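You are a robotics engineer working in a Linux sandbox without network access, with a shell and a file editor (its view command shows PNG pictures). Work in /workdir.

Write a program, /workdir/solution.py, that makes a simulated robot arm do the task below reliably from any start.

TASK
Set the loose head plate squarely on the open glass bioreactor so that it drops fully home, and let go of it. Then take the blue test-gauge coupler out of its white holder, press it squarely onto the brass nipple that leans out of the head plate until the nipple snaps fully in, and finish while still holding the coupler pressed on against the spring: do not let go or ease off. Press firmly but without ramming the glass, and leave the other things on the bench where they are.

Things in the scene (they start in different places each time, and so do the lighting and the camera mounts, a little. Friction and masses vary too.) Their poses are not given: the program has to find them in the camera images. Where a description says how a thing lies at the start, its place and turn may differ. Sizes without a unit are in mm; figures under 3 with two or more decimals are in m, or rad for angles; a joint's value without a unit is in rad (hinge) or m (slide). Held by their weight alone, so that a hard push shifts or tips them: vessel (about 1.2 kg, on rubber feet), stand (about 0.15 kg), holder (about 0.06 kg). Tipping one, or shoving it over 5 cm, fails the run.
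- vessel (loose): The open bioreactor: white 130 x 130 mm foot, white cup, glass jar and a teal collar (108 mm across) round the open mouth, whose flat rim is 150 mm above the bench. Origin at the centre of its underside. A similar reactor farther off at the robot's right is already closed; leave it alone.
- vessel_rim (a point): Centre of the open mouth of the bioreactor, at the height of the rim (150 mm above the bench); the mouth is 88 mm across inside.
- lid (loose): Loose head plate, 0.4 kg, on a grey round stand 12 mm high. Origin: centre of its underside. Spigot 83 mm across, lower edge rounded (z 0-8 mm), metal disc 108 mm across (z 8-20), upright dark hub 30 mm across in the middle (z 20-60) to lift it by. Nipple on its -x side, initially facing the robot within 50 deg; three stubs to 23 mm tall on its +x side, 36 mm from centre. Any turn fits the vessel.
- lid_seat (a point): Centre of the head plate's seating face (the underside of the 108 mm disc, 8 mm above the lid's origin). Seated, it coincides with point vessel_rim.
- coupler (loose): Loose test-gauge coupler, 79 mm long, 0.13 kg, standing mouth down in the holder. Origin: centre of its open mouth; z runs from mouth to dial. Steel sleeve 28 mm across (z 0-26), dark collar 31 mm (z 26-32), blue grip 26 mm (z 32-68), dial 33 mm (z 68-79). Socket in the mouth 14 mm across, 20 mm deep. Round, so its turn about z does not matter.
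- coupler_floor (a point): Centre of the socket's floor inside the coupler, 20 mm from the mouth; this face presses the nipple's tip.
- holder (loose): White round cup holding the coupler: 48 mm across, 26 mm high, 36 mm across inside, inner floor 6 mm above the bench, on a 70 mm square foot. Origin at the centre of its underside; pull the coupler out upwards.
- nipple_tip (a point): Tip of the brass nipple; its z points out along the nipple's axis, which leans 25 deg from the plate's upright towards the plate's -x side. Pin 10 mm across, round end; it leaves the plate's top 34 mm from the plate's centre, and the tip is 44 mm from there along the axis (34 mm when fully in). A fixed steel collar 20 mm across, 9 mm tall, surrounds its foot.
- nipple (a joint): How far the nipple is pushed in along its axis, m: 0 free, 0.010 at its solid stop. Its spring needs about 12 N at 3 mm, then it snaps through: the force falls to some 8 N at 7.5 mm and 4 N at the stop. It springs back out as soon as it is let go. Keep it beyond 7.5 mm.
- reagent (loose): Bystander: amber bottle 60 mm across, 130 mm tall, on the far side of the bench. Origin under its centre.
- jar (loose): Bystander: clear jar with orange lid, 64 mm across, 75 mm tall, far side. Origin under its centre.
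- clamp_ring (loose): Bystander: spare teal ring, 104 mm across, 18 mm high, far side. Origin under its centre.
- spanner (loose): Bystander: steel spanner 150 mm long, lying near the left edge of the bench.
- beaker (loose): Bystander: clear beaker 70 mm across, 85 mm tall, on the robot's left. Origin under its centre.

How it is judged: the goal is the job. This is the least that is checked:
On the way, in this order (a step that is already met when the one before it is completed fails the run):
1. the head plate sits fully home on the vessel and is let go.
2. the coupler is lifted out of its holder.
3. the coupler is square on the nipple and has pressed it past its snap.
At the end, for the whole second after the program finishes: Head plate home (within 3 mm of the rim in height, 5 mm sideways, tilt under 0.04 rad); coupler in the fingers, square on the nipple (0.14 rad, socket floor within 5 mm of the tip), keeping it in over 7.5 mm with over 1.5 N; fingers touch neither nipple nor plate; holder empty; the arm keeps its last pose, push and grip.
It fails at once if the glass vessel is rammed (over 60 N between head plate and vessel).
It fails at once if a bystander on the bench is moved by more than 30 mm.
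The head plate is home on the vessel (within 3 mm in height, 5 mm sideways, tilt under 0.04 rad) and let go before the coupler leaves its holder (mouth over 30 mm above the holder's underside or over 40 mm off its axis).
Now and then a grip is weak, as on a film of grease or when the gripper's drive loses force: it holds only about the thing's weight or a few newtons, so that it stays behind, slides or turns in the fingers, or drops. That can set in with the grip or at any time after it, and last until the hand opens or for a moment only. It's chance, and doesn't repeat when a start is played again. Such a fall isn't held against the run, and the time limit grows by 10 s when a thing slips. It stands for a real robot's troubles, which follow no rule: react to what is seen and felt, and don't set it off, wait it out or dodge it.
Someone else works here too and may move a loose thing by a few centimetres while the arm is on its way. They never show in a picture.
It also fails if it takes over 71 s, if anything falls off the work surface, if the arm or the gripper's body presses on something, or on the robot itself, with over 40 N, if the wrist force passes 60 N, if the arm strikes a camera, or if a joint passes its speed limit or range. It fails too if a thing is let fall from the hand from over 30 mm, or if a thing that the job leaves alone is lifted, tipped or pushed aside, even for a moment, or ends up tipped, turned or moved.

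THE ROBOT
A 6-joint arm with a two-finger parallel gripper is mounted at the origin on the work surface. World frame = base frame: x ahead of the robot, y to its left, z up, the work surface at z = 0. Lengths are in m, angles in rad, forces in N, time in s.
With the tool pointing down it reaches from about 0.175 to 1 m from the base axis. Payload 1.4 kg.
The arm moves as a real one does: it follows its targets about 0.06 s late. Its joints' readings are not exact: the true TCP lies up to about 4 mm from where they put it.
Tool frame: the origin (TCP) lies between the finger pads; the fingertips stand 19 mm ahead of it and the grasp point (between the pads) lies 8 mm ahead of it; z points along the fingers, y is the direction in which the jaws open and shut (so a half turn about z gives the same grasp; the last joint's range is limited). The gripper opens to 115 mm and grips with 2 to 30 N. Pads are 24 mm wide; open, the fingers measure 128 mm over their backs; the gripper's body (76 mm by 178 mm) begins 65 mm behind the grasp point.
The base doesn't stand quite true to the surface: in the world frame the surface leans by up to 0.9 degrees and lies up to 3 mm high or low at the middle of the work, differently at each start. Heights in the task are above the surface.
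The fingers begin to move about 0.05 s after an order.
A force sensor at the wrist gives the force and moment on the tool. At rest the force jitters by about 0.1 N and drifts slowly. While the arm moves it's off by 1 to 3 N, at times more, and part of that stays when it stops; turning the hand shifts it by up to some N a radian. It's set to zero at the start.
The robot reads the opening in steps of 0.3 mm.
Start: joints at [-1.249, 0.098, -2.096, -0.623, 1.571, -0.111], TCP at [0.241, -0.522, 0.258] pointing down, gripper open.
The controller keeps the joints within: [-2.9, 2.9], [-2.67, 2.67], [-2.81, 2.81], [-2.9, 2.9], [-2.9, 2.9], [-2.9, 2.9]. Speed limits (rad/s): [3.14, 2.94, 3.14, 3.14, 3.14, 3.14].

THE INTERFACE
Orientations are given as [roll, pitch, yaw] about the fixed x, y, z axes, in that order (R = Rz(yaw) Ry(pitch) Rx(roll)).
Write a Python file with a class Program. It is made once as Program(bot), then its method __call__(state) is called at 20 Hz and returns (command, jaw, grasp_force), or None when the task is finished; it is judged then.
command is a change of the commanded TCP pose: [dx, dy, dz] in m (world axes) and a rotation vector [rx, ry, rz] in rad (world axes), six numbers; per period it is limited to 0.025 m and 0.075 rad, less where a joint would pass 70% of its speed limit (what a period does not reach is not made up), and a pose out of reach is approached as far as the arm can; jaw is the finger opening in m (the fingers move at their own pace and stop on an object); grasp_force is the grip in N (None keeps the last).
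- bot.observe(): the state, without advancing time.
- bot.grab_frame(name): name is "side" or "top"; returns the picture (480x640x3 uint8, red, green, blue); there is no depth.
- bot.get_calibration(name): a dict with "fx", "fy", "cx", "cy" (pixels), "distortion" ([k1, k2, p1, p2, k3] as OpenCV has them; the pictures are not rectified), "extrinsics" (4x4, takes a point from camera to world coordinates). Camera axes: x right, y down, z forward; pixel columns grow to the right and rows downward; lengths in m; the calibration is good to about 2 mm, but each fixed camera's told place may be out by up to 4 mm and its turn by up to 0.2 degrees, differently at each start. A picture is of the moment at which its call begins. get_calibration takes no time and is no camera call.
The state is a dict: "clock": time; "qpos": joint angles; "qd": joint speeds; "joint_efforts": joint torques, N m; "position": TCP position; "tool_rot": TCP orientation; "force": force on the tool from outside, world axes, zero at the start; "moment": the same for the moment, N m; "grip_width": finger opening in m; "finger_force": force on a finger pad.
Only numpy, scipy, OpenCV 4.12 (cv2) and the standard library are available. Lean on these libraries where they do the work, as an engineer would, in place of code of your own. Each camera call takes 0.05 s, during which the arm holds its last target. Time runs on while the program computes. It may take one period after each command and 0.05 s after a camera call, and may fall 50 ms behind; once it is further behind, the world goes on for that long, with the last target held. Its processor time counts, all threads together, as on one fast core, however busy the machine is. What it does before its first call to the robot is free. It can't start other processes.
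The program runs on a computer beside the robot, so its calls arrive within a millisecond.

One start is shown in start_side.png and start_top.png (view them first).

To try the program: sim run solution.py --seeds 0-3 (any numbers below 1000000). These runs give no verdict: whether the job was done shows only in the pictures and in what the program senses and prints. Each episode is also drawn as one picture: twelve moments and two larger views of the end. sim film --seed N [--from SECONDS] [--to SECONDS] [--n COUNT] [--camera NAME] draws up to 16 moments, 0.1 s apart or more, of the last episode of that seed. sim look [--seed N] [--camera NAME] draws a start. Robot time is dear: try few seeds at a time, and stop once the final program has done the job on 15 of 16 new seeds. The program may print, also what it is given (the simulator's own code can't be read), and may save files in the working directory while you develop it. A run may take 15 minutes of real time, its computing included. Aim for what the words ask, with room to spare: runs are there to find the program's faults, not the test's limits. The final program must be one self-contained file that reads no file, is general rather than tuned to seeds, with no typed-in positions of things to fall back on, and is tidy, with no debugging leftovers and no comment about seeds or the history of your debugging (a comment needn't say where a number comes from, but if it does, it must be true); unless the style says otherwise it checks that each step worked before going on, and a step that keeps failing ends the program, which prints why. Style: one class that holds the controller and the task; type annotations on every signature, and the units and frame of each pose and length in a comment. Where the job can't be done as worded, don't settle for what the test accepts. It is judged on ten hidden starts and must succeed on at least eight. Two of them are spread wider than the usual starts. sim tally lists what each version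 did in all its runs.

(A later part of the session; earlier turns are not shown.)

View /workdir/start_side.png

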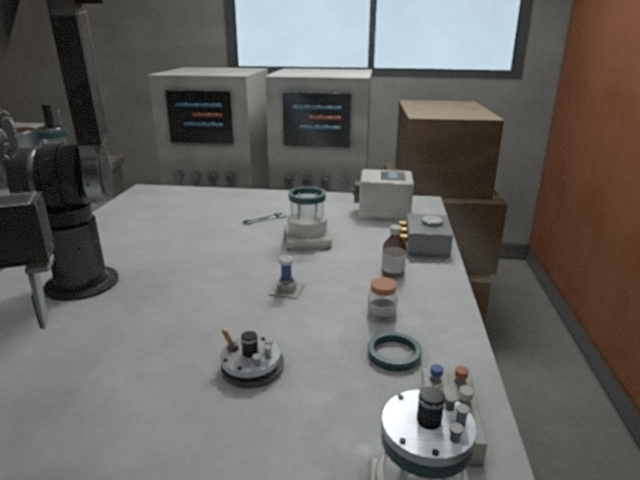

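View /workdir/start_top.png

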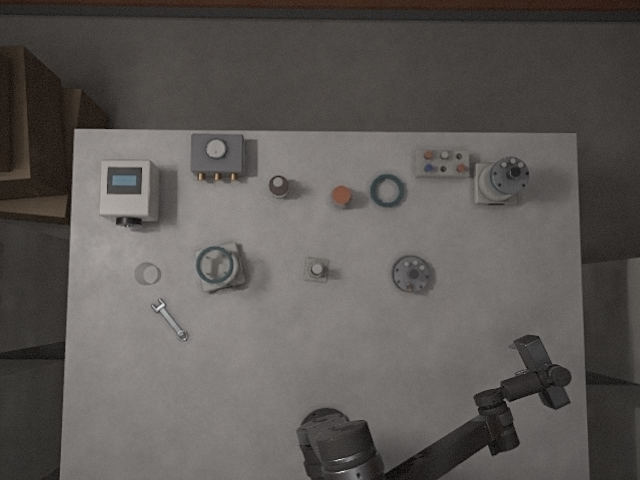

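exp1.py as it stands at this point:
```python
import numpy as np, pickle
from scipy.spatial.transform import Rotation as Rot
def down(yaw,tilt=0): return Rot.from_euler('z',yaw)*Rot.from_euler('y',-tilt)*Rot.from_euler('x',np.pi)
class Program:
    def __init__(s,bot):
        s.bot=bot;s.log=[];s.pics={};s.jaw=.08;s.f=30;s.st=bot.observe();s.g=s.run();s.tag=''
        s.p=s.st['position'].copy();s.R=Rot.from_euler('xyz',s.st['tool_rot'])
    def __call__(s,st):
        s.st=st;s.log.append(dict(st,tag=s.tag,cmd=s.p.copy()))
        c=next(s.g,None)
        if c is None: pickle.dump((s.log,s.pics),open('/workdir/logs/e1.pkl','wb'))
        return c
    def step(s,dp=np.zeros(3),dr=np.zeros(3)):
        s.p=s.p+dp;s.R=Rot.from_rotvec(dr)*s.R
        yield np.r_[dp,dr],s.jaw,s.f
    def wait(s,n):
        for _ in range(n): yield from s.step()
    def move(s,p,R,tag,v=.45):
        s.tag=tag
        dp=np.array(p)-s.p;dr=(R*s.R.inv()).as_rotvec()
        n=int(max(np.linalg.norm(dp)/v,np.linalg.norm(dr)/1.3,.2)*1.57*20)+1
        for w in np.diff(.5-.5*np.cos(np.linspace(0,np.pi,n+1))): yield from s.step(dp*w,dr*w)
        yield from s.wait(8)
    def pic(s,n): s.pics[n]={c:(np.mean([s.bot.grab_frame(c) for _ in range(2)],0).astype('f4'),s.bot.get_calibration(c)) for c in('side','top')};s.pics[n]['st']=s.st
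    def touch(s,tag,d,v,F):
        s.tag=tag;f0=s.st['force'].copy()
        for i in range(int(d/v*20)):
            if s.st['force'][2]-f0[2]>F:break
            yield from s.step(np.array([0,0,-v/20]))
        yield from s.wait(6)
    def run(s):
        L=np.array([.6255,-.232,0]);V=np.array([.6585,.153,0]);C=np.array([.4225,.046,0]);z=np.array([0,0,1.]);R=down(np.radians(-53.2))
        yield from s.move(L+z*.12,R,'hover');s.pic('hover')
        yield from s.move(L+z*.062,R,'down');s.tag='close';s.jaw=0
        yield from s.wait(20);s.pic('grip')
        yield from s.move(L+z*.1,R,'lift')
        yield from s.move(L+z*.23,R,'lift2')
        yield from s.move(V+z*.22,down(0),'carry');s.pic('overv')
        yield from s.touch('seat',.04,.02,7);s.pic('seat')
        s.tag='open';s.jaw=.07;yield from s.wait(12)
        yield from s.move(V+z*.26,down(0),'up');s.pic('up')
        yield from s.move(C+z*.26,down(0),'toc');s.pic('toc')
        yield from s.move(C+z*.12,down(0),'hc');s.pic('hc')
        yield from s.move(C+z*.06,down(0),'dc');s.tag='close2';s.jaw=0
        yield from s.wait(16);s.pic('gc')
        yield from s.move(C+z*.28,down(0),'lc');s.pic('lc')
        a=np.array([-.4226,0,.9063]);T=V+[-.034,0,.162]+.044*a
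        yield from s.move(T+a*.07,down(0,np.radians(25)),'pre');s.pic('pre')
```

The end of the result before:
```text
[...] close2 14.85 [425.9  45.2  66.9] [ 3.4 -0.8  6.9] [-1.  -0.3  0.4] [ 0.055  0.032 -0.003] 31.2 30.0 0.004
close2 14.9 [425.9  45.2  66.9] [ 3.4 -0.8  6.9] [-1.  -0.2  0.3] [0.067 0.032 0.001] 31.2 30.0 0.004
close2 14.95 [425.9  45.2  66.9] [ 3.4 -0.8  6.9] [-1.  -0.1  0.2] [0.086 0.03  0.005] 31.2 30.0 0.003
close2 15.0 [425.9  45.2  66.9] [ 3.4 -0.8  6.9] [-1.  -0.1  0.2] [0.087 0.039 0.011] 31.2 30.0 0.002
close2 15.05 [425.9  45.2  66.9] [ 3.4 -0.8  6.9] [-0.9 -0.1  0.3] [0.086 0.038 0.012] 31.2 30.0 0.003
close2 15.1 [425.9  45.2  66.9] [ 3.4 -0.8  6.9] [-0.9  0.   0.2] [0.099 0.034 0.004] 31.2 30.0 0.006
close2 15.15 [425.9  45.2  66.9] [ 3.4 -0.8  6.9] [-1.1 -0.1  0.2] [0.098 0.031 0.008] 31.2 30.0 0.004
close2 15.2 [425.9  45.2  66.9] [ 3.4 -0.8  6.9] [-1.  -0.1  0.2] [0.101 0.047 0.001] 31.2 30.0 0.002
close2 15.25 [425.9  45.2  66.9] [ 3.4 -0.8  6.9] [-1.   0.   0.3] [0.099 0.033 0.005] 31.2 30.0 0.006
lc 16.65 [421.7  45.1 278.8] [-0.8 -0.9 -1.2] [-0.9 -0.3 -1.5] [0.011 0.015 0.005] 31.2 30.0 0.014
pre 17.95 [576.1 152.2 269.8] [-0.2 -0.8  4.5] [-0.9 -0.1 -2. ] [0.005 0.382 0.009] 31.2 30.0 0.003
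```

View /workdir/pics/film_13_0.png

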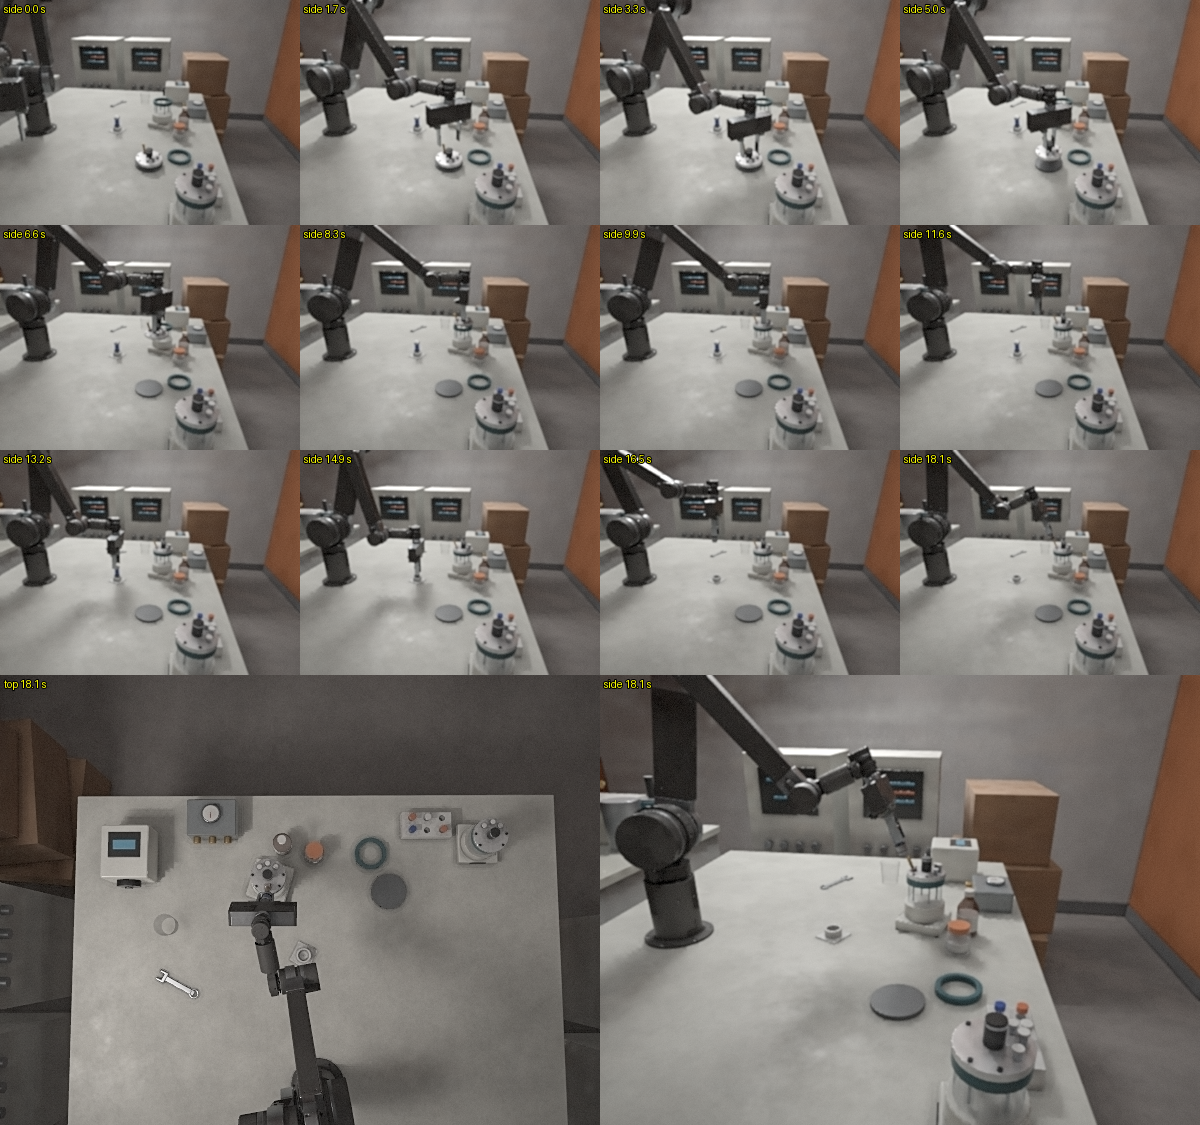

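```bash
cd /workdir; rm logs/e1.pkl; python3 - <<'E'
s=open('exp1.py').read()
s=s[:s.index("    def run(s):")].replace("0).astype('f4')","0).astype('u1')").replace("e1.pkl","e2.pkl")
s=s.replace("np.diff(.5-.5*np.cos(np.linspace(0,np.pi,n+1)))","np.diff(np.polyval([6,-15,10,0,0,0],np.linspace(0,1,n+1)))").replace("*1.57*20","*1.875*20")
s+='''    def run(s):
        C=np.array([.4225,.046,0]);z=np.array([0,0,1.]);R=down(0);s.jaw=.045
        yield from s.move([.55,-.6,.33],down(1.2),'show');s.pic('show')
        yield from s.move(C+z*.2,R,'hover');yield from s.wait(20)
        yield from s.move(C+z*.13,R,'slow',v=.12);yield from s.wait(20)
        s.tag='step';yield from s.step(-z*.003);yield from s.wait(14)
        s.tag='stepx';yield from s.step(np.array([.002,0,0]));yield from s.wait(12)
        s.tag='stepx2';yield from s.step(np.array([-.002,0,0]));yield from s.wait(12)
        for h in (.094,.082,.072,.062,.055,.048):
            yield from s.move(C+z*h,R,'d',v=.06);s.jaw=0;s.tag='close';yield from s.wait(8);s.jaw=.042;s.tag='open'
            if h==.048:s.pic('deep')
            yield from s.wait(3)
'''
open('exp2.py','w').write(s)
E
sim run exp2.py --seeds 0; python3 -c "
import pickle,numpy as np,cv2
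np.set_printoptions(precision=3,suppress=True,linewidth=200)
L,P=pickle.load(open('logs/e2.pkl','rb'))
for i,l in enumerate(L):
  if l['tag'] in('slow','step','stepx','stepx2') or i+1==len(L) or L[i+1]['tag']!=l['tag'] or (l['tag'] in('hover',) and i%2==0): print(l['tag'],round(l['clock'],2),(l['position']*1e3).round(1),((l['position']-l['cmd'])*1e3).round(1),l['force'].round(1),l['joint_efforts'][:4].round(2),round(l['grip_width']*1e3,1),round(l['finger_force'],1),l['tool_rot'])
cv2.imwrite('z.png',np.hstack([cv2.resize(P['show']['side'][0][:,:480,::-1],None,fx=2,fy=2,interpolation=2),cv2.resize(P['deep']['side'][0][170:330,170:330,::-1],None,fx=6,fy=6,interpolation=2)]))
"
```

View /workdir/z.png

```text
seed 0: ran (23.16 s, 0.16 s of it while the program computed)
  peaks (forces smoothed over 0.04 s; joint_speed as a share of its limit): {'wrist_N': 8.91, 'joint_speed': 0.45}
seed 0 drawn, picture: /workdir/pics/film_14_0.png
1 run
 0.0 [ 240.9 -521.3  256.3] [0. 0. 0.] [0. 0. 0.] [ -0.08 -17.43  14.16  -2.29] 115.2 0.0 [-3.141  0.002 -1.138]
show 3.8 [ 550.2 -600.7  331.3] [ 0.2 -0.7  1.3] [-1.1 -1.3 -0.1] [  1.68 -30.28  17.38  -1.9 ] 45.1 0.0 [ 3.141 -0.002  1.2  ]
hover 4.26 [ 550.2 -600.7  331.2] [ 0.3 -1.   1.2] [-1.1 -1.4 -0. ] [  1.99 -32.55  16.26  -2.  ] 45.1 0.0 [ 3.141 -0.003  1.2  ]
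hover 4.36 [ 550.4 -600.2  330.8] [ 0.8 -2.3  1.2] [-1.1 -1.5 -0.3] [  2.42 -42.47  11.26  -2.69] 45.1 0.0 [-3.141 -0.003  1.198]
hover 4.46 [ 549.8 -597.6  329.3] [ 1.2 -4.3  0.7] [-0.6 -1.6 -0.2] [  3.05 -47.38  10.29  -2.62] 45.1 0.0 [-3.141 -0.003  1.192]
hover 4.56 [ 548.4 -591.2  327.7] [ 1.4 -6.2  0.8] [-0.7 -1.3 -0.4] [  3.44 -47.51  10.    -2.69] 45.1 0.0 [-3.14  -0.003  1.18 ]
hover 4.66 [ 546.3 -580.8  326.2] [ 1.8 -8.4  1.8] [-0.7 -2.1 -0.1] [  3.63 -45.43   9.67  -2.67] 45.1 0.0 [-3.141 -0.003  1.161]
hover 4.76 [ 543.4 -566.2  323.7] [  2.3 -11.    2.7] [-1.1 -2.2  0.2] [  3.96 -45.31   9.01  -2.67] 45.1 0.0 [-3.141 -0.003  1.134]
hover 4.86 [ 539.5 -546.8  319.8] [  2.7 -13.7   3.2] [-0.6 -2.3 -0.1] [  4.25 -44.36   9.23  -2.68] 45.1 0.0 [-3.141 -0.003  1.098]
hover 4.96 [ 534.7 -522.7  314.9] [  3.1 -16.1   3.7] [-0.8 -1.8  0.4] [  4.48 -42.19   9.77  -2.67] 45.1 0.0 [-3.141 -0.003  1.053]
hover 5.06 [ 529.  -493.9  309.2] [  3.5 -18.3   4.2] [-1.  -2.3 -0.5] [  4.74 -39.22  10.4   -2.62] 45.1 0.0 [-3.141 -0.003  1.   ]
hover 5.16 [ 522.4 -461.1  302.7] [  3.8 -20.3   4.7] [-2.1 -2.3 -1.4] [  4.98 -35.91  11.05  -2.61] 45.1 0.0 [-3.141 -0.003  0.939]
hover 5.26 [ 515.1 -424.7  295.4] [  4.  -21.8   5.1] [-0.8 -2.1  0.3] [  5.2  -32.36  11.77  -2.59] 45.1 0.0 [-3.141 -0.003  0.871]
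hover 5.36 [ 507.2 -385.4  287.7] [  4.1 -23.    5.5] [-1.1 -1.1  0.3] [  5.41 -28.51  12.49  -2.56] 45.1 0.0 [-3.141 -0.002  0.799]
hover 5.46 [ 498.9 -343.9  279.4] [  4.2 -23.7   5.7] [-1.7 -1.3  0.4] [  5.61 -24.47  13.19  -2.59] 45.1 0.0 [-3.141 -0.002  0.722]
hover 5.56 [ 490.4 -301.   270.8] [  4.1 -24.    5.8] [-0.9 -0.9  1. ] [  5.71 -20.29  13.87  -2.56] 45.1 0.0 [-3.141 -0.003  0.642]
hover 5.66 [ 481.7 -257.7  262.2] [  3.9 -23.8   5.9] [-0.8 -0.4  0.4] [  5.68 -16.04  14.47  -2.55] 45.1 0.0 [-3.141 -0.003  0.562]
hover 5.76 [ 473.1 -214.8  253.7] [  3.7 -23.2   5.9] [-1.  -1.6  0.3] [  5.42 -11.91  14.98  -2.57] 45.1 0.0 [-3.142 -0.003  0.483]
hover 5.86 [ 464.9 -173.2  245.4] [  3.5 -22.1   5.8] [-1.1 -1.2 -0. ] [ 4.88 -8.23 15.3  -2.6 ] 45.1 0.0 [-3.142 -0.003  0.406]
hover 5.96 [ 457.  -133.7  237.6] [  3.1 -20.6   5.5] [-0.4 -0.3  0.5] [ 4.01 -5.36 15.45 -2.6 ] 45.1 0.0 [ 3.142 -0.003  0.333]
hover 6.06 [449.7 -97.1 230.3] [  2.7 -18.7   5.2] [-0.7 -0.2 -0.1] [ 2.93 -3.71 15.33 -2.6 ] 45.1 0.0 [ 3.142 -0.004  0.266]
hover 6.16 [443.3 -64.  223.6] [  2.3 -16.5   4.8] [-1.7 -0.2  0.3] [ 1.73 -3.37 15.02 -2.6 ] 45.1 0.0 [ 3.142 -0.004  0.205]
hover 6.26 [437.5 -34.9 217.8] [  1.8 -14.    4.3] [-2.  -0.8  0.3] [ 0.57 -4.31 14.53 -2.61] 45.1 0.0 [-3.141 -0.004  0.152]
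hover 6.36 [432.7 -10.3 212.7] [  1.4 -11.4   3.7] [-1.2 -0.3 -0. ] [-0.42 -6.05 13.94 -2.6 ] 45.1 0.0 [-3.141 -0.003  0.107]
hover 6.46 [428.9   9.6 208.8] [ 0.9 -8.7  3.2] [-1.2 -0.2 -0.5] [-1.07 -4.64 13.41 -2.62] 45.1 0.0 [-3.141 -0.003  0.071]
hover 6.56 [426.   24.8 206.2] [ 0.6 -6.2  3.2] [-2.  -0.8 -0.2] [-1.5  -1.52 12.8  -2.53] 45.1 0.0 [-3.141 -0.004  0.043]
hover 6.66 [424.1  35.4 204.3] [ 0.3 -3.9  2.9] [-0.4  0.  -0.1] [-1.51 -3.34 12.36 -2.54] 45.1 0.0 [-3.141 -0.005  0.023]
hover 6.76 [422.9  41.8 202.9] [-0.  -2.   2.5] [-1.2 -0.2  0.1] [-1.4  -3.03 12.38 -2.56] 45.1 0.0 [-3.141 -0.005  0.01 ]
hover 6.86 [422.6  44.7 202.1] [ 0.1 -1.   2. ] [-1.  -0.2  0.1] [-0.38 -4.43 11.81 -2.51] 45.1 0.0 [ 3.142 -0.004  0.003]
hover 6.96 [422.6  45.3 201.5] [ 0.1 -0.7  1.5] [-1.1 -0.3  0.1] [ 0.87 -4.9  12.16 -2.56] 45.1 0.0 [ 3.141 -0.003  0.   ]
hover 7.06 [422.5  45.3 201.2] [ 0.  -0.7  1.2] [-1.  -0.3  0. ] [-0.21 -4.36 12.53 -2.56] 45.1 0.0 [ 3.141 -0.003 -0.   ]
hover 7.16 [422.5  45.3 201.1] [-0.  -0.7  1.1] [-1.  -0.2  0.1] [-0.29 -3.96 12.87 -2.56] 45.1 0.0 [ 3.141 -0.002 -0.   ]
hover 7.26 [422.5  45.3 201.1] [-0.  -0.7  1.1] [-1.1 -0.3 -0. ] [-0.31 -3.86 13.23 -2.58] 45.1 0.0 [ 3.141 -0.002 -0.   ]
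hover 7.36 [422.5  45.3 201. ] [-0.  -0.7  1. ] [-0.9 -0.3 -0. ] [-0.32 -3.89 13.53 -2.55] 45.1 0.0 [ 3.141 -0.002 -0.   ]
hover 7.46 [422.5  45.3 201. ] [-0.  -0.7  1. ] [-1.1 -0.3  0.1] [-0.34 -3.9  13.84 -2.55] 45.1 0.0 [ 3.141 -0.002 -0.   ]
hover 7.56 [422.6  45.3 201. ] [ 0.1 -0.7  1. ] [-0.9 -0.3  0. ] [-0.33 -3.88 13.74 -2.56] 45.1 0.0 [ 3.141 -0.002 -0.   ]
hover 7.66 [422.7  45.3 201.1] [ 0.2 -0.7  1.1] [-0.9 -0.2 -0. ] [-0.31 -3.84 13.62 -2.57] 45.1 0.0 [ 3.141 -0.002 -0.   ]
hover 7.76 [422.7  45.3 201.2] [ 0.2 -0.7  1.2] [-0.9 -0.2 -0.1] [-0.32 -3.85 13.69 -2.58] 45.1 0.0 [ 3.141 -0.003 -0.   ]
hover 7.86 [422.7  45.3 201.2] [ 0.2 -0.7  1.2] [-0.9 -0.3 -0. ] [-0.32 -3.85 13.71 -2.54] 45.1 0.0 [ 3.141 -0.003 -0.   ]
hover 7.96 [422.7  45.3 201.2] [ 0.2 -0.7  1.2] [-0.9 -0.3 -0. ] [-0.32 -3.87 13.72 -2.56] 45.1 0.0 [ 3.141 -0.002 -0.   ]
hover 8.06 [422.7  45.3 201.2] [ 0.2 -0.7  1.2] [-0.9 -0.2 -0.1] [-0.34 -3.86 13.72 -2.56] 45.1 0.0 [ 3.141 -0.003 -0.   ]
hover 8.16 [422.7  45.3 201.2] [ 0.2 -0.7  1.2] [-0.9 -0.3 -0. ] [-0.31 -3.87 13.72 -2.57] 45.1 0.0 [ 3.141 -0.002 -0.   ]
hover 8.26 [422.7  45.3 201.2] [ 0.2 -0.7  1.2] [-0.8 -0.2  0. ] [-0.32 -3.85 13.69 -2.55] 45.1 0.0 [ 3.141 -0.003 -0.   ]
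hover 8.36 [422.8  45.3 201.2] [ 0.3 -0.7  1.2] [-0.9 -0.3 -0. ] [-0.34 -3.87 13.73 -2.58] 45.1 0.0 [ 3.141 -0.003 -0.   ]
slow 8.41 [422.8  45.3 201.2] [ 0.3 -0.7  1.3] [-1.  -0.3 -0. ] [-0.3  -3.51 13.64 -2.6 ] 45.1 0.0 [ 3.141 -0.003 -0.   ]
slow 8.46 [422.8  45.3 201.2] [ 0.3 -0.7  1.7] [-0.9 -0.2  0. ] [-0.3  -1.46 13.12 -2.63] 45.1 0.0 [ 3.141 -0.003 -0.   ]
slow 8.51 [423.   45.3 201.2] [ 0.5 -0.7  2.6] [-1. -0. -0.] [-0.28  2.03 11.63 -2.75] 45.1 0.0 [ 3.141 -0.004 -0.   ]
slow 8.56 [423.6  45.2 201. ] [ 1.1 -0.8  4.1] [-0.9 -0.3  0.3] [-0.26  5.68  9.64 -2.76] 45.1 0.0 [ 3.141 -0.005 -0.   ]
slow 8.61 [424.   45.2 200. ] [ 1.5 -0.8  5.6] [-0.9 -0.6  0.1] [-0.25  8.49  8.72 -2.73] 45.1 0.0 [ 3.141 -0.007 -0.   ]
slow 8.66 [424.2  45.2 197.7] [ 1.7 -0.8  6.8] [-0.9 -0.9  0.2] [-0.23  9.84  8.69 -2.74] 45.1 0.0 [ 3.141 -0.008 -0.   ]
slow 8.71 [424.   45.2 194.3] [ 1.5 -0.8  7.4] [-0.9 -0.7  0.8] [-0.2   9.86  9.17 -2.78] 45.1 0.0 [ 3.141 -0.007 -0.   ]
slow 8.76 [423.6  45.3 189.8] [ 1.1 -0.7  7.7] [-0.2 -0.1  0.3] [-0.23  7.93  9.92 -2.79] 45.1 0.0 [ 3.141 -0.006 -0.   ]
slow 8.81 [423.3  45.3 184.5] [ 0.8 -0.7  7.9] [-0.8 -0.2 -0.1] [-0.23  5.91 10.29 -2.81] 45.1 0.0 [ 3.141 -0.005 -0.   ]
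slow 8.86 [423.1  45.2 178.9] [ 0.6 -0.8  8. ] [-1.3 -0.3 -0.4] [-0.22  3.97 10.27 -2.77] 45.1 0.0 [ 3.141 -0.004 -0.   ]
slow 8.91 [423.   45.3 173. ] [ 0.5 -0.7  8. ] [-1.  -0.7  0.3] [-0.2   1.7  10.21 -2.75] 45.1 0.0 [ 3.141 -0.004 -0.   ]
slow 8.96 [422.8  45.3 166.7] [ 0.3 -0.7  7.7] [-1.2 -0.9  0.1] [-0.18 -1.14 10.16 -2.66] 45.1 0.0 [ 3.141 -0.003 -0.   ]
slow 9.01 [422.7  45.3 160.5] [ 0.2 -0.7  7.2] [-0.9 -0.4  0.5] [-0.24 -4.56 10.13 -2.61] 45.1 0.0 [ 3.141 -0.002 -0.   ]
slow 9.06 [422.5  45.3 154.4] [ 0.  -0.7  6.4] [-1.5 -0.6  0.1] [-0.24 -8.35 10.08 -2.57] 45.1 0.0 [ 3.141 -0.001 -0.   ]
slow 9.11 [422.3  45.3 148.6] [-0.2 -0.7  5.5] [-1.3 -0.5 -0.1] [ -0.22 -12.2   10.03  -2.52] 45.1 0.0 [ 3.141 -0.    -0.   ]
slow 9.16 [422.1  45.3 143.3] [-0.4 -0.7  4.3] [-0.7 -0.2 -0. ] [ -0.24 -15.83   9.87  -2.45] 45.1 0.0 [ 3.141  0.001 -0.   ]
slow 9.21 [421.9  45.3 138.7] [-0.6 -0.7  3.1] [-1.3 -0.8 -0.6] [ -0.24 -18.9    9.65  -2.43] 45.1 0.0 [ 3.142  0.002 -0.   ]
slow 9.26 [421.8  45.3 135. ] [-0.7 -0.7  1.9] [-0.9 -0.4 -0.1] [ -0.22 -22.64   9.57  -2.42] 45.1 0.0 [ 3.142  0.003 -0.   ]
slow 9.31 [421.8  45.3 132.3] [-0.7 -0.7  0.9] [-1.  -0.6 -0.4] [ -0.19 -24.14   9.39  -2.41] 45.1 0.0 [ 3.142  0.003 -0.   ]
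slow 9.36 [421.9  45.3 130.7] [-0.6 -0.7  0.3] [-0.8 -0.1 -0.3] [ -0.18 -23.3    9.12  -2.4 ] 45.1 0.0 [ 3.142  0.002 -0.   ]
slow 9.41 [422.1  45.3 130.1] [-0.4 -0.7  0.1] [-1.1 -0.3 -0.1] [ -0.16 -20.64   8.83  -2.42] 45.1 0.0 [ 3.141  0.001 -0.   ]
slow 9.46 [422.4  45.3 130.3] [-0.1 -0.7  0.3] [-1.  -0.4  0.1] [ -0.17 -18.46   8.69  -2.45] 45.1 0.0 [ 3.141 -0.    -0.   ]
slow 9.51 [422.6  45.3 130.6] [ 0.1 -0.7  0.6] [-1.  -0.3 -0.2] [ -0.11 -17.66   8.74  -2.52] 45.1 0.0 [ 3.141 -0.001 -0.   ]
slow 9.56 [422.7  45.3 130.9] [ 0.2 -0.7  0.9] [-0.9 -0.3 -0.1] [ -0.08 -15.55   8.73  -2.53] 45.1 0.0 [ 3.141 -0.002 -0.   ]
slow 9.61 [422.8  45.3 131.3] [ 0.3 -0.7  1.3] [-0.8 -0.4  0.2] [ -0.08 -14.19   8.74  -2.56] 45.1 0.0 [ 3.141 -0.003 -0.   ]
slow 9.66 [422.9  45.2 131.5] [ 0.4 -0.8  1.5] [-0.9 -0.5  0.1] [ -0.08 -13.98   8.71  -2.53] 45.1 0.0 [ 3.141 -0.003 -0.   ]
slow 9.71 [423.   45.3 131.6] [ 0.5 -0.7  1.6] [-1.  -0.4 -0. ] [ -0.05 -14.4    8.67  -2.55] 45.1 0.0 [ 3.141 -0.004 -0.   ]
slow 9.76 [422.9  45.3 131.6] [ 0.4 -0.7  1.6] [-1.1 -0.5  0. ] [ -0.04 -14.11   8.67  -2.52] 45.1 0.0 [ 3.141 -0.004 -0.   ]
slow 9.81 [423.   45.3 131.6] [ 0.5 -0.7  1.6] [-1.  -0.5  0. ] [ -0.01 -13.56   8.58  -2.55] 45.1 0.0 [ 3.141 -0.004 -0.   ]
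slow 9.86 [422.9  45.2 131.6] [ 0.4 -0.8  1.6] [-1.1 -0.5 -0.1] [  0.01 -12.99   8.6   -2.54] 45.1 0.0 [ 3.141 -0.004 -0.   ]
slow 9.91 [422.9  45.2 131.6] [ 0.4 -0.8  1.6] [-1.  -0.5 -0. ] [  0.02 -12.43   8.57  -2.54] 45.1 0.0 [ 3.141 -0.004 -0.   ]
slow 9.96 [422.9  45.2 131.6] [ 0.4 -0.8  1.6] [-1.  -0.5  0. ] [  0.06 -11.9    8.53  -2.52] 45.1 0.0 [ 3.141 -0.004 -0.   ]
slow 10.01 [423.   45.3 131.6] [ 0.5 -0.7  1.6] [-1.  -0.5  0. ] [  0.07 -11.34   8.5   -2.5 ] 45.1 0.0 [ 3.141 -0.004 -0.   ]
slow 10.06 [422.9  45.2 131.6] [ 0.4 -0.8  1.6] [-0.9 -0.4  0. ] [  0.11 -10.81   8.47  -2.53] 45.1 0.0 [ 3.141 -0.004 -0.   ]
slow 10.11 [422.9  45.3 131.6] [ 0.4 -0.7  1.6] [-1.1 -0.4  0. ] [  0.1  -10.23   8.43  -2.53] 45.1 0.0 [ 3.141 -0.004 -0.   ]
slow 10.16 [422.9  45.2 131.6] [ 0.4 -0.8  1.6] [-1.  -0.4  0. ] [ 0.12 -9.69  8.41 -2.52] 45.1 0.0 [ 3.141 -0.004 -0.   ]
slow 10.21 [422.9  45.3 131.6] [ 0.4 -0.7  1.6] [-1.  -0.4 -0. ] [ 0.18 -9.14  8.38 -2.52] 45.1 0.0 [ 3.141 -0.004 -0.   ]
slow 10.26 [422.9  45.3 131.6] [ 0.4 -0.7  1.6] [-1.1 -0.4  0. ] [ 0.18 -8.57  8.36 -2.5 ] 45.1 0.0 [ 3.141 -0.004 -0.   ]
slow 10.31 [422.9  45.2 131.6] [ 0.4 -0.8  1.6] [-1.  -0.5 -0.1] [ 0.2  -8.11  8.32 -2.5 ] 45.1 0.0 [ 3.141 -0.004 -0.   ]
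slow 10.36 [422.9  45.3 131.6] [ 0.4 -0.7  1.6] [-1.  -0.5  0. ] [ 0.2  -8.32  8.27 -2.52] 45.1 0.0 [ 3.141 -0.003 -0.   ]
slow 10.41 [422.9  45.3 131.5] [ 0.4 -0.7  1.5] [-1.1 -0.4  0. ] [ 0.2  -8.57  8.25 -2.51] 45.1 0.0 [ 3.141 -0.003 -0.   ]
slow 10.46 [422.9  45.3 131.5] [ 0.4 -0.7  1.5] [-1.  -0.4  0. ] [ 0.24 -8.77  8.21 -2.46] 45.1 0.0 [ 3.141 -0.003 -0.   ]
slow 10.51 [422.9  45.3 131.4] [ 0.4 -0.7  1.4] [-1.  -0.4  0. ] [ 0.27 -8.89  8.19 -2.49] 45.1 0.0 [ 3.141 -0.003 -0.   ]
slow 10.56 [422.8  45.3 131.3] [ 0.3 -0.7  1.3] [-1.1 -0.4  0.1] [ 0.26 -8.89  8.16 -2.51] 45.1 0.0 [ 3.141 -0.003 -0.   ]
slow 10.61 [422.8  45.3 131.3] [ 0.3 -0.7  1.3] [-1.  -0.4 -0. ] [ 0.3  -8.88  8.13 -2.51] 45.1 0.0 [ 3.141 -0.003 -0.   ]
slow 10.66 [422.8  45.3 131.3] [ 0.3 -0.7  1.3] [-0.9 -0.5  0. ] [ 0.32 -8.82  8.08 -2.47] 45.1 0.0 [ 3.141 -0.003 -0.   ]
slow 10.71 [422.8  45.3 131.3] [ 0.3 -0.7  1.3] [-1.  -0.4 -0. ] [ 0.35 -8.77  8.09 -2.48] 45.1 0.0 [ 3.141 -0.003 -0.   ]
slow 10.76 [422.8  45.3 131.2] [ 0.3 -0.7  1.2] [-1.1 -0.5  0.1] [ 0.33 -8.73  8.21 -2.52] 45.1 0.0 [ 3.141 -0.003 -0.   ]
slow 10.81 [422.8  45.3 131.2] [ 0.3 -0.7  1.2] [-1.  -0.4  0.1] [ 0.37 -8.73  8.24 -2.49] 45.1 0.0 [ 3.141 -0.003 -0.   ]
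slow 10.86 [422.7  45.3 131.2] [ 0.2 -0.7  1.2] [-1.  -0.4  0.1] [ 0.39 -8.72  8.27 -2.45] 45.1 0.0 [ 3.141 -0.003 -0.   ]
step 10.91 [422.9  45.3 131.2] [ 0.4 -0.7  4.2] [-0.9 -0.4  0.2] [ 0.42 15.22  7.21 -3.46] 45.1 0.0 [ 3.141 -0.003 -0.   ]
step 10.96 [423.5  45.2 130.5] [ 1.  -0.8  3.5] [-0.5 -0.3  0.3] [ 0.43 -6.26  7.72 -1.8 ] 45.1 0.0 [ 3.141 -0.006 -0.   ]
step 11.01 [423.   45.3 128.6] [ 0.5 -0.7  1.6] [-0.8 -0.4 -0.2] [  0.46 -21.31   8.37  -2.16] 45.1 0.0 [ 3.141 -0.004 -0.   ]
step 11.06 [422.4  45.3 127.3] [-0.1 -0.7  0.3] [-0.8 -0.3 -0.2] [  0.47 -19.99   8.83  -2.12] 45.1 0.0 [ 3.141 -0.001 -0.   ]
step 11.11 [422.2  45.3 127. ] [-0.3 -0.7  0. ] [-1.2 -0.4 -0.1] [  0.5  -16.46   8.66  -2.03] 45.1 0.0 [ 3.141 -0.    -0.   ]
step 11.16 [422.2  45.3 127.1] [-0.3 -0.7  0.1] [-1.3 -0.3 -0.1] [  0.53 -16.94   8.81  -1.99] 45.1 0.0 [ 3.141 -0.    -0.   ]
step 11.21 [422.3  45.3 127.2] [-0.2 -0.7  0.2] [-1.1 -0.3 -0.2] [  0.53 -16.58   8.9   -1.92] 45.1 0.0 [ 3.141 -0.001 -0.   ]
step 11.26 [422.4  45.3 127.4] [-0.1 -0.7  0.4] [-1.1 -0.5  0. ] [  0.57 -16.02   9.08  -1.84] 45.1 0.0 [ 3.141 -0.001 -0.   ]
step 11.31 [422.4  45.3 127.6] [-0.1 -0.7  0.6] [-1.1 -0.4 -0.1] [  0.57 -15.61   9.23  -1.91] 45.1 0.0 [ 3.141 -0.001 -0.   ]
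step 11.36 [422.5  45.3 127.8] [-0.  -0.7  0.8] [-1.2 -0.4 -0.1] [  0.58 -15.4    9.38  -1.91] 45.1 0.0 [ 3.141 -0.002 -0.   ]
step 11.41 [422.5  45.3 127.9] [-0.  -0.7  0.9] [-1.  -0.5 -0.1] [  0.61 -15.38   9.5   -1.89] 45.1 0.0 [ 3.141 -0.002 -0.   ]
step 11.46 [422.5  45.3 127.9] [-0.  -0.7  0.9] [-1.  -0.4 -0.1] [  0.61 -15.45   9.65  -1.9 ] 45.1 0.0 [ 3.141 -0.002 -0.   ]
step 11.51 [422.5  45.3 128. ] [-0.  -0.7  1. ] [-1.1 -0.3 -0.1] [  0.64 -15.58   9.78  -1.91] 45.1 0.0 [ 3.141 -0.002 -0.   ]
step 11.56 [422.5  45.3 128. ] [-0.  -0.7  1. ] [-1.1 -0.4 -0. ] [  0.68 -15.71   9.93  -1.92] 45.1 0.0 [ 3.141 -0.002 -0.   ]
step 11.61 [422.5  45.3 128. ] [-0.  -0.7  1. ] [-1.1 -0.3 -0.1] [  0.65 -15.79  10.06  -1.89] 45.1 0.0 [ 3.141 -0.002 -0.   ]
stepx 11.66 [422.6  45.3 128. ] [-1.9 -0.7  1. ] [-1.4 -0.4 -0.1] [ 1.21 -3.85 14.28 -1.91] 45.1 0.0 [ 3.141 -0.002 -0.   ]
stepx 11.71 [423.5  45.2 128.3] [-1.  -0.8  1.3] [-1.1 -0.4 -0. ] [ 1.37 -7.79 11.18 -1.99] 45.1 0.0 [ 3.141 -0.003 -0.   ]
stepx 11.76 [424.8  45.2 128.8] [ 0.3 -0.8  1.8] [-0.8 -0.5  0.2] [  1.34 -11.76   8.1   -1.93] 45.1 0.0 [ 3.141 -0.004 -0.   ]
stepx 11.81 [425.4  45.1 129. ] [ 0.9 -0.9  2. ] [-0.8 -0.3  0.1] [  1.42 -11.15   8.31  -1.97] 45.1 0.0 [ 3.141 -0.004 -0.   ]
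stepx 11.86 [425.5  45.2 128.9] [ 1.  -0.8  1.9] [-1.1 -0.3 -0.1] [ 1.49 -9.91  8.71 -1.93] 45.1 0.0 [ 3.141 -0.004 -0.   ]
stepx 11.91 [425.5  45.2 128.9] [ 1.  -0.8  1.9] [-0.9 -0.3  0. ] [ 1.58 -9.12  8.4  -1.92] 45.1 0.0 [ 3.141 -0.004 -0.   ]
stepx 11.96 [425.5  45.1 128.9] [ 1.  -0.9  1.9] [-0.8 -0.3 -0. ] [ 1.71 -8.89  8.11 -1.95] 45.1 0.0 [ 3.141 -0.004 -0.   ]
stepx 12.01 [425.5  45.2 128.9] [ 1.  -0.8  1.9] [-0.9 -0.4 -0.1] [ 1.8  -8.85  7.91 -1.92] 45.1 0.0 [ 3.141 -0.004 -0.   ]
stepx 12.06 [425.4  45.2 128.8] [ 0.9 -0.8  1.8] [-0.8 -0.2 -0.1] [ 1.92 -8.95  7.94 -1.94] 45.1 0.0 [ 3.141 -0.004 -0.   ]
stepx 12.11 [425.2  45.1 128.7] [ 0.7 -0.9  1.7] [-0.9 -0.3 -0. ] [ 2.02 -9.12  8.07 -1.94] 45.1 0.0 [ 3.141 -0.004 -0.   ]
stepx 12.16 [425.1  45.2 128.6] [ 0.6 -0.8  1.6] [-0.9 -0.2 -0.1] [ 2.13 -9.23  8.15 -1.95] 45.1 0.0 [ 3.141 -0.003 -0.   ]
stepx 12.21 [425.   45.2 128.4] [ 0.5 -0.8  1.4] [-1.  -0.3  0. ] [ 1.85 -9.23  8.19 -1.93] 45.1 0.0 [ 3.141 -0.003 -0.   ]
stepx 12.26 [424.9  45.2 128.4] [ 0.4 -0.8  1.4] [-0.9 -0.2 -0.1] [ 1.76 -9.23  8.17 -1.94] 45.1 0.0 [ 3.141 -0.003  0.   ]
stepx2 12.31 [424.8  45.3 128.3] [ 2.3 -0.7  1.3] [-0.5 -0.3  0.2] [  1.47 -21.04   4.16  -2.07] 45.1 0.0 [ 3.141 -0.003  0.   ]
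stepx2 12.36 [423.6  45.3 127.8] [ 1.1 -0.7  0.8] [-0.7 -0.  -0.1] [  1.38 -17.14   7.41  -2.21] 45.1 0.0 [ 3.141 -0.001  0.   ]
stepx2 12.41 [422.3  45.4 127.4] [-0.2 -0.6  0.4] [-1.4 -0.1 -0.2] [  1.44 -13.22  10.47  -2.27] 45.1 0.0 [ 3.141 -0.     0.   ]
stepx2 12.46 [421.8  45.4 127.2] [-0.7 -0.6  0.2] [-1.3 -0.2 -0.1] [  1.44 -13.87  10.33  -2.36] 45.1 0.0 [3.141 0.    0.   ]
stepx2 12.51 [421.7  45.4 127.3] [-0.8 -0.6  0.3] [-0.7 -0.2  0. ] [  1.42 -15.03  10.05  -2.4 ] 45.1 0.0 [3.141 0.    0.   ]
stepx2 12.56 [421.7  45.4 127.3] [-0.8 -0.6  0.3] [-0.8 -0.2  0. ] [  1.39 -15.81  10.46  -2.44] 45.1 0.0 [3.141 0.    0.   ]
stepx2 12.61 [421.8  45.4 127.3] [-0.7 -0.6  0.3] [-0.9 -0.2 -0. ] [  1.32 -16.09  10.57  -2.52] 45.1 0.0 [3.141 0.    0.   ]
stepx2 12.66 [421.9  45.4 127.4] [-0.6 -0.6  0.4] [-0.8 -0.3  0.1] [  1.26 -16.1   10.47  -2.57] 45.1 0.0 [ 3.141 -0.     0.   ]
stepx2 12.71 [422.1  45.4 127.5] [-0.4 -0.6  0.5] [-0.9 -0.3  0. ] [  1.24 -15.98  10.35  -2.56] 45.1 0.0 [ 3.141 -0.001  0.   ]
stepx2 12.76 [422.3  45.3 127.7] [-0.2 -0.7  0.7] [-0.9 -0.2  0.1] [  1.17 -15.85  10.27  -2.54] 45.1 0.0 [ 3.141 -0.001  0.   ]
stepx2 12.81 [422.4  45.4 127.9] [-0.1 -0.6  0.9] [-0.7 -0.   0. ] [  1.1  -15.74  10.22  -2.57] 45.1 0.0 [ 3.141 -0.001  0.   ]
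stepx2 12.86 [422.5  45.3 128. ] [ 0.  -0.7  1. ] [-0.8 -0.3 -0.1] [  1.05 -15.7   10.29  -2.57] 45.1 0.0 [ 3.141 -0.002  0.   ]
stepx2 12.91 [422.6  45.3 128. ] [ 0.1 -0.7  1. ] [-0.9 -0.3 -0. ] [  1.04 -15.72  10.29  -2.56] 45.1 0.0 [ 3.141 -0.002  0.   ]
d 14.36 [422.8  45.3  95.2] [ 0.3 -0.7  1.2] [-1.1 -0.2  0.1] [ -0.44 -18.5    6.25  -2.5 ] 45.1 0.0 [ 3.141 -0.003  0.   ]
close 14.76 [422.8  45.3  95.3] [ 0.3 -0.7  1.3] [-1.1 -0.5  0.8] [ -0.79 -18.54   6.12  -2.43] 32.3 30.0 [ 3.141 -0.003  0.   ]
open 14.91 [422.7  45.4  95.2] [ 0.2 -0.6  1.2] [-1.2 -0.3  0. ] [ -0.96 -18.57   6.34  -2.4 ] 39.6 0.0 [ 3.141 -0.003  0.   ]
d 15.71 [422.7  45.4  83.4] [ 0.2 -0.6  1.4] [-0.8 -0.3 -0. ] [ -1.74 -18.8    6.96  -2.54] 42.0 0.0 [ 3.141 -0.003  0.   ]
close 16.11 [422.7  45.3  83.4] [ 0.2 -0.7  1.4] [-0.9 -0.4  0.1] [ -2.1  -18.81   7.87  -2.51] 31.9 30.0 [ 3.141 -0.003  0.   ]
open 16.26 [422.7  45.3  83.4] [ 0.2 -0.7  1.4] [-0.9 -0.2 -0.1] [ -2.04 -18.81   8.06  -2.51] 39.6 0.0 [ 3.141 -0.003  0.   ]
d 17.06 [422.9  45.2  73.4] [ 0.4 -0.8  1.4] [-0.9 -0.4  0.1] [ -1.6  -19.87   7.35  -2.51] 42.0 0.0 [ 3.141 -0.003 -0.   ]
close 17.46 [422.9  45.2  73.4] [ 0.4 -0.8  1.4] [-0.9 -0.6  0.1] [ -1.26 -19.89   7.31  -2.51] 31.2 30.0 [ 3.141 -0.003 -0.   ]
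open 17.61 [422.9  45.2  73.4] [ 0.4 -0.8  1.4] [-1.  -0.3 -0. ] [ -1.14 -19.89   7.3   -2.51] 39.6 0.0 [ 3.141 -0.003 -0.   ]
d 18.41 [422.8  45.2  63.4] [ 0.3 -0.8  1.4] [-0.9 -0.4  0. ] [ -0.48 -20.73   6.84  -2.56] 42.0 0.0 [ 3.141 -0.003 -0.   ]
close 18.81 [422.9  45.2  63.4] [ 0.4 -0.8  1.4] [-0.9 -0.5  0. ] [ -0.13 -20.72   6.82  -2.53] 31.2 30.0 [ 3.141 -0.003 -0.   ]
open 18.96 [422.8  45.3  63.4] [ 0.3 -0.7  1.4] [-0.9 -0.5  0. ] [ -0.03 -20.72   6.83  -2.53] 39.2 0.0 [ 3.141 -0.003 -0.   ]
d 19.76 [422.8  45.3  56.2] [ 0.3 -0.7  1.2] [-0.9 -0.2  0.1] [  0.65 -21.44   6.23  -2.55] 42.0 0.0 [ 3.141 -0.003 -0.   ]
close 20.16 [422.8  45.2  56.2] [ 0.3 -0.8  1.2] [-0.8 -0.4  0.2] [  0.98 -21.93   6.1   -2.47] 31.2 30.0 [ 3.141 -0.003 -0.   ]
open 20.31 [422.8  45.2  56.2] [ 0.3 -0.8  1.2] [-0.9 -0.1  0.2] [  1.13 -22.02   6.05  -2.44] 39.2 0.0 [ 3.141 -0.003 -0.   ]
d 21.11 [422.8  45.2  48.9] [ 0.3 -0.8  0.9] [-0.6 -0.1  1.5] [  1.64 -21.74   5.18  -1.64] 42.0 0.6 [ 3.141 -0.002 -0.   ]
close 21.51 [423.   45.4  49.3] [ 0.5 -0.6  1.3] [-0.4 -0.2  0.9] [  1.46 -22.05   4.46  -1.62] 30.2 29.0 [-3.141 -0.003 -0.   ]
open 21.86 [423.   45.2  49.3] [ 0.5 -0.8  1.3] [-0.8 -0.2  2.1] [  1.44 -21.42   3.8   -1.56] 38.9 1.0 [ 3.141 -0.003  0.   ]
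```

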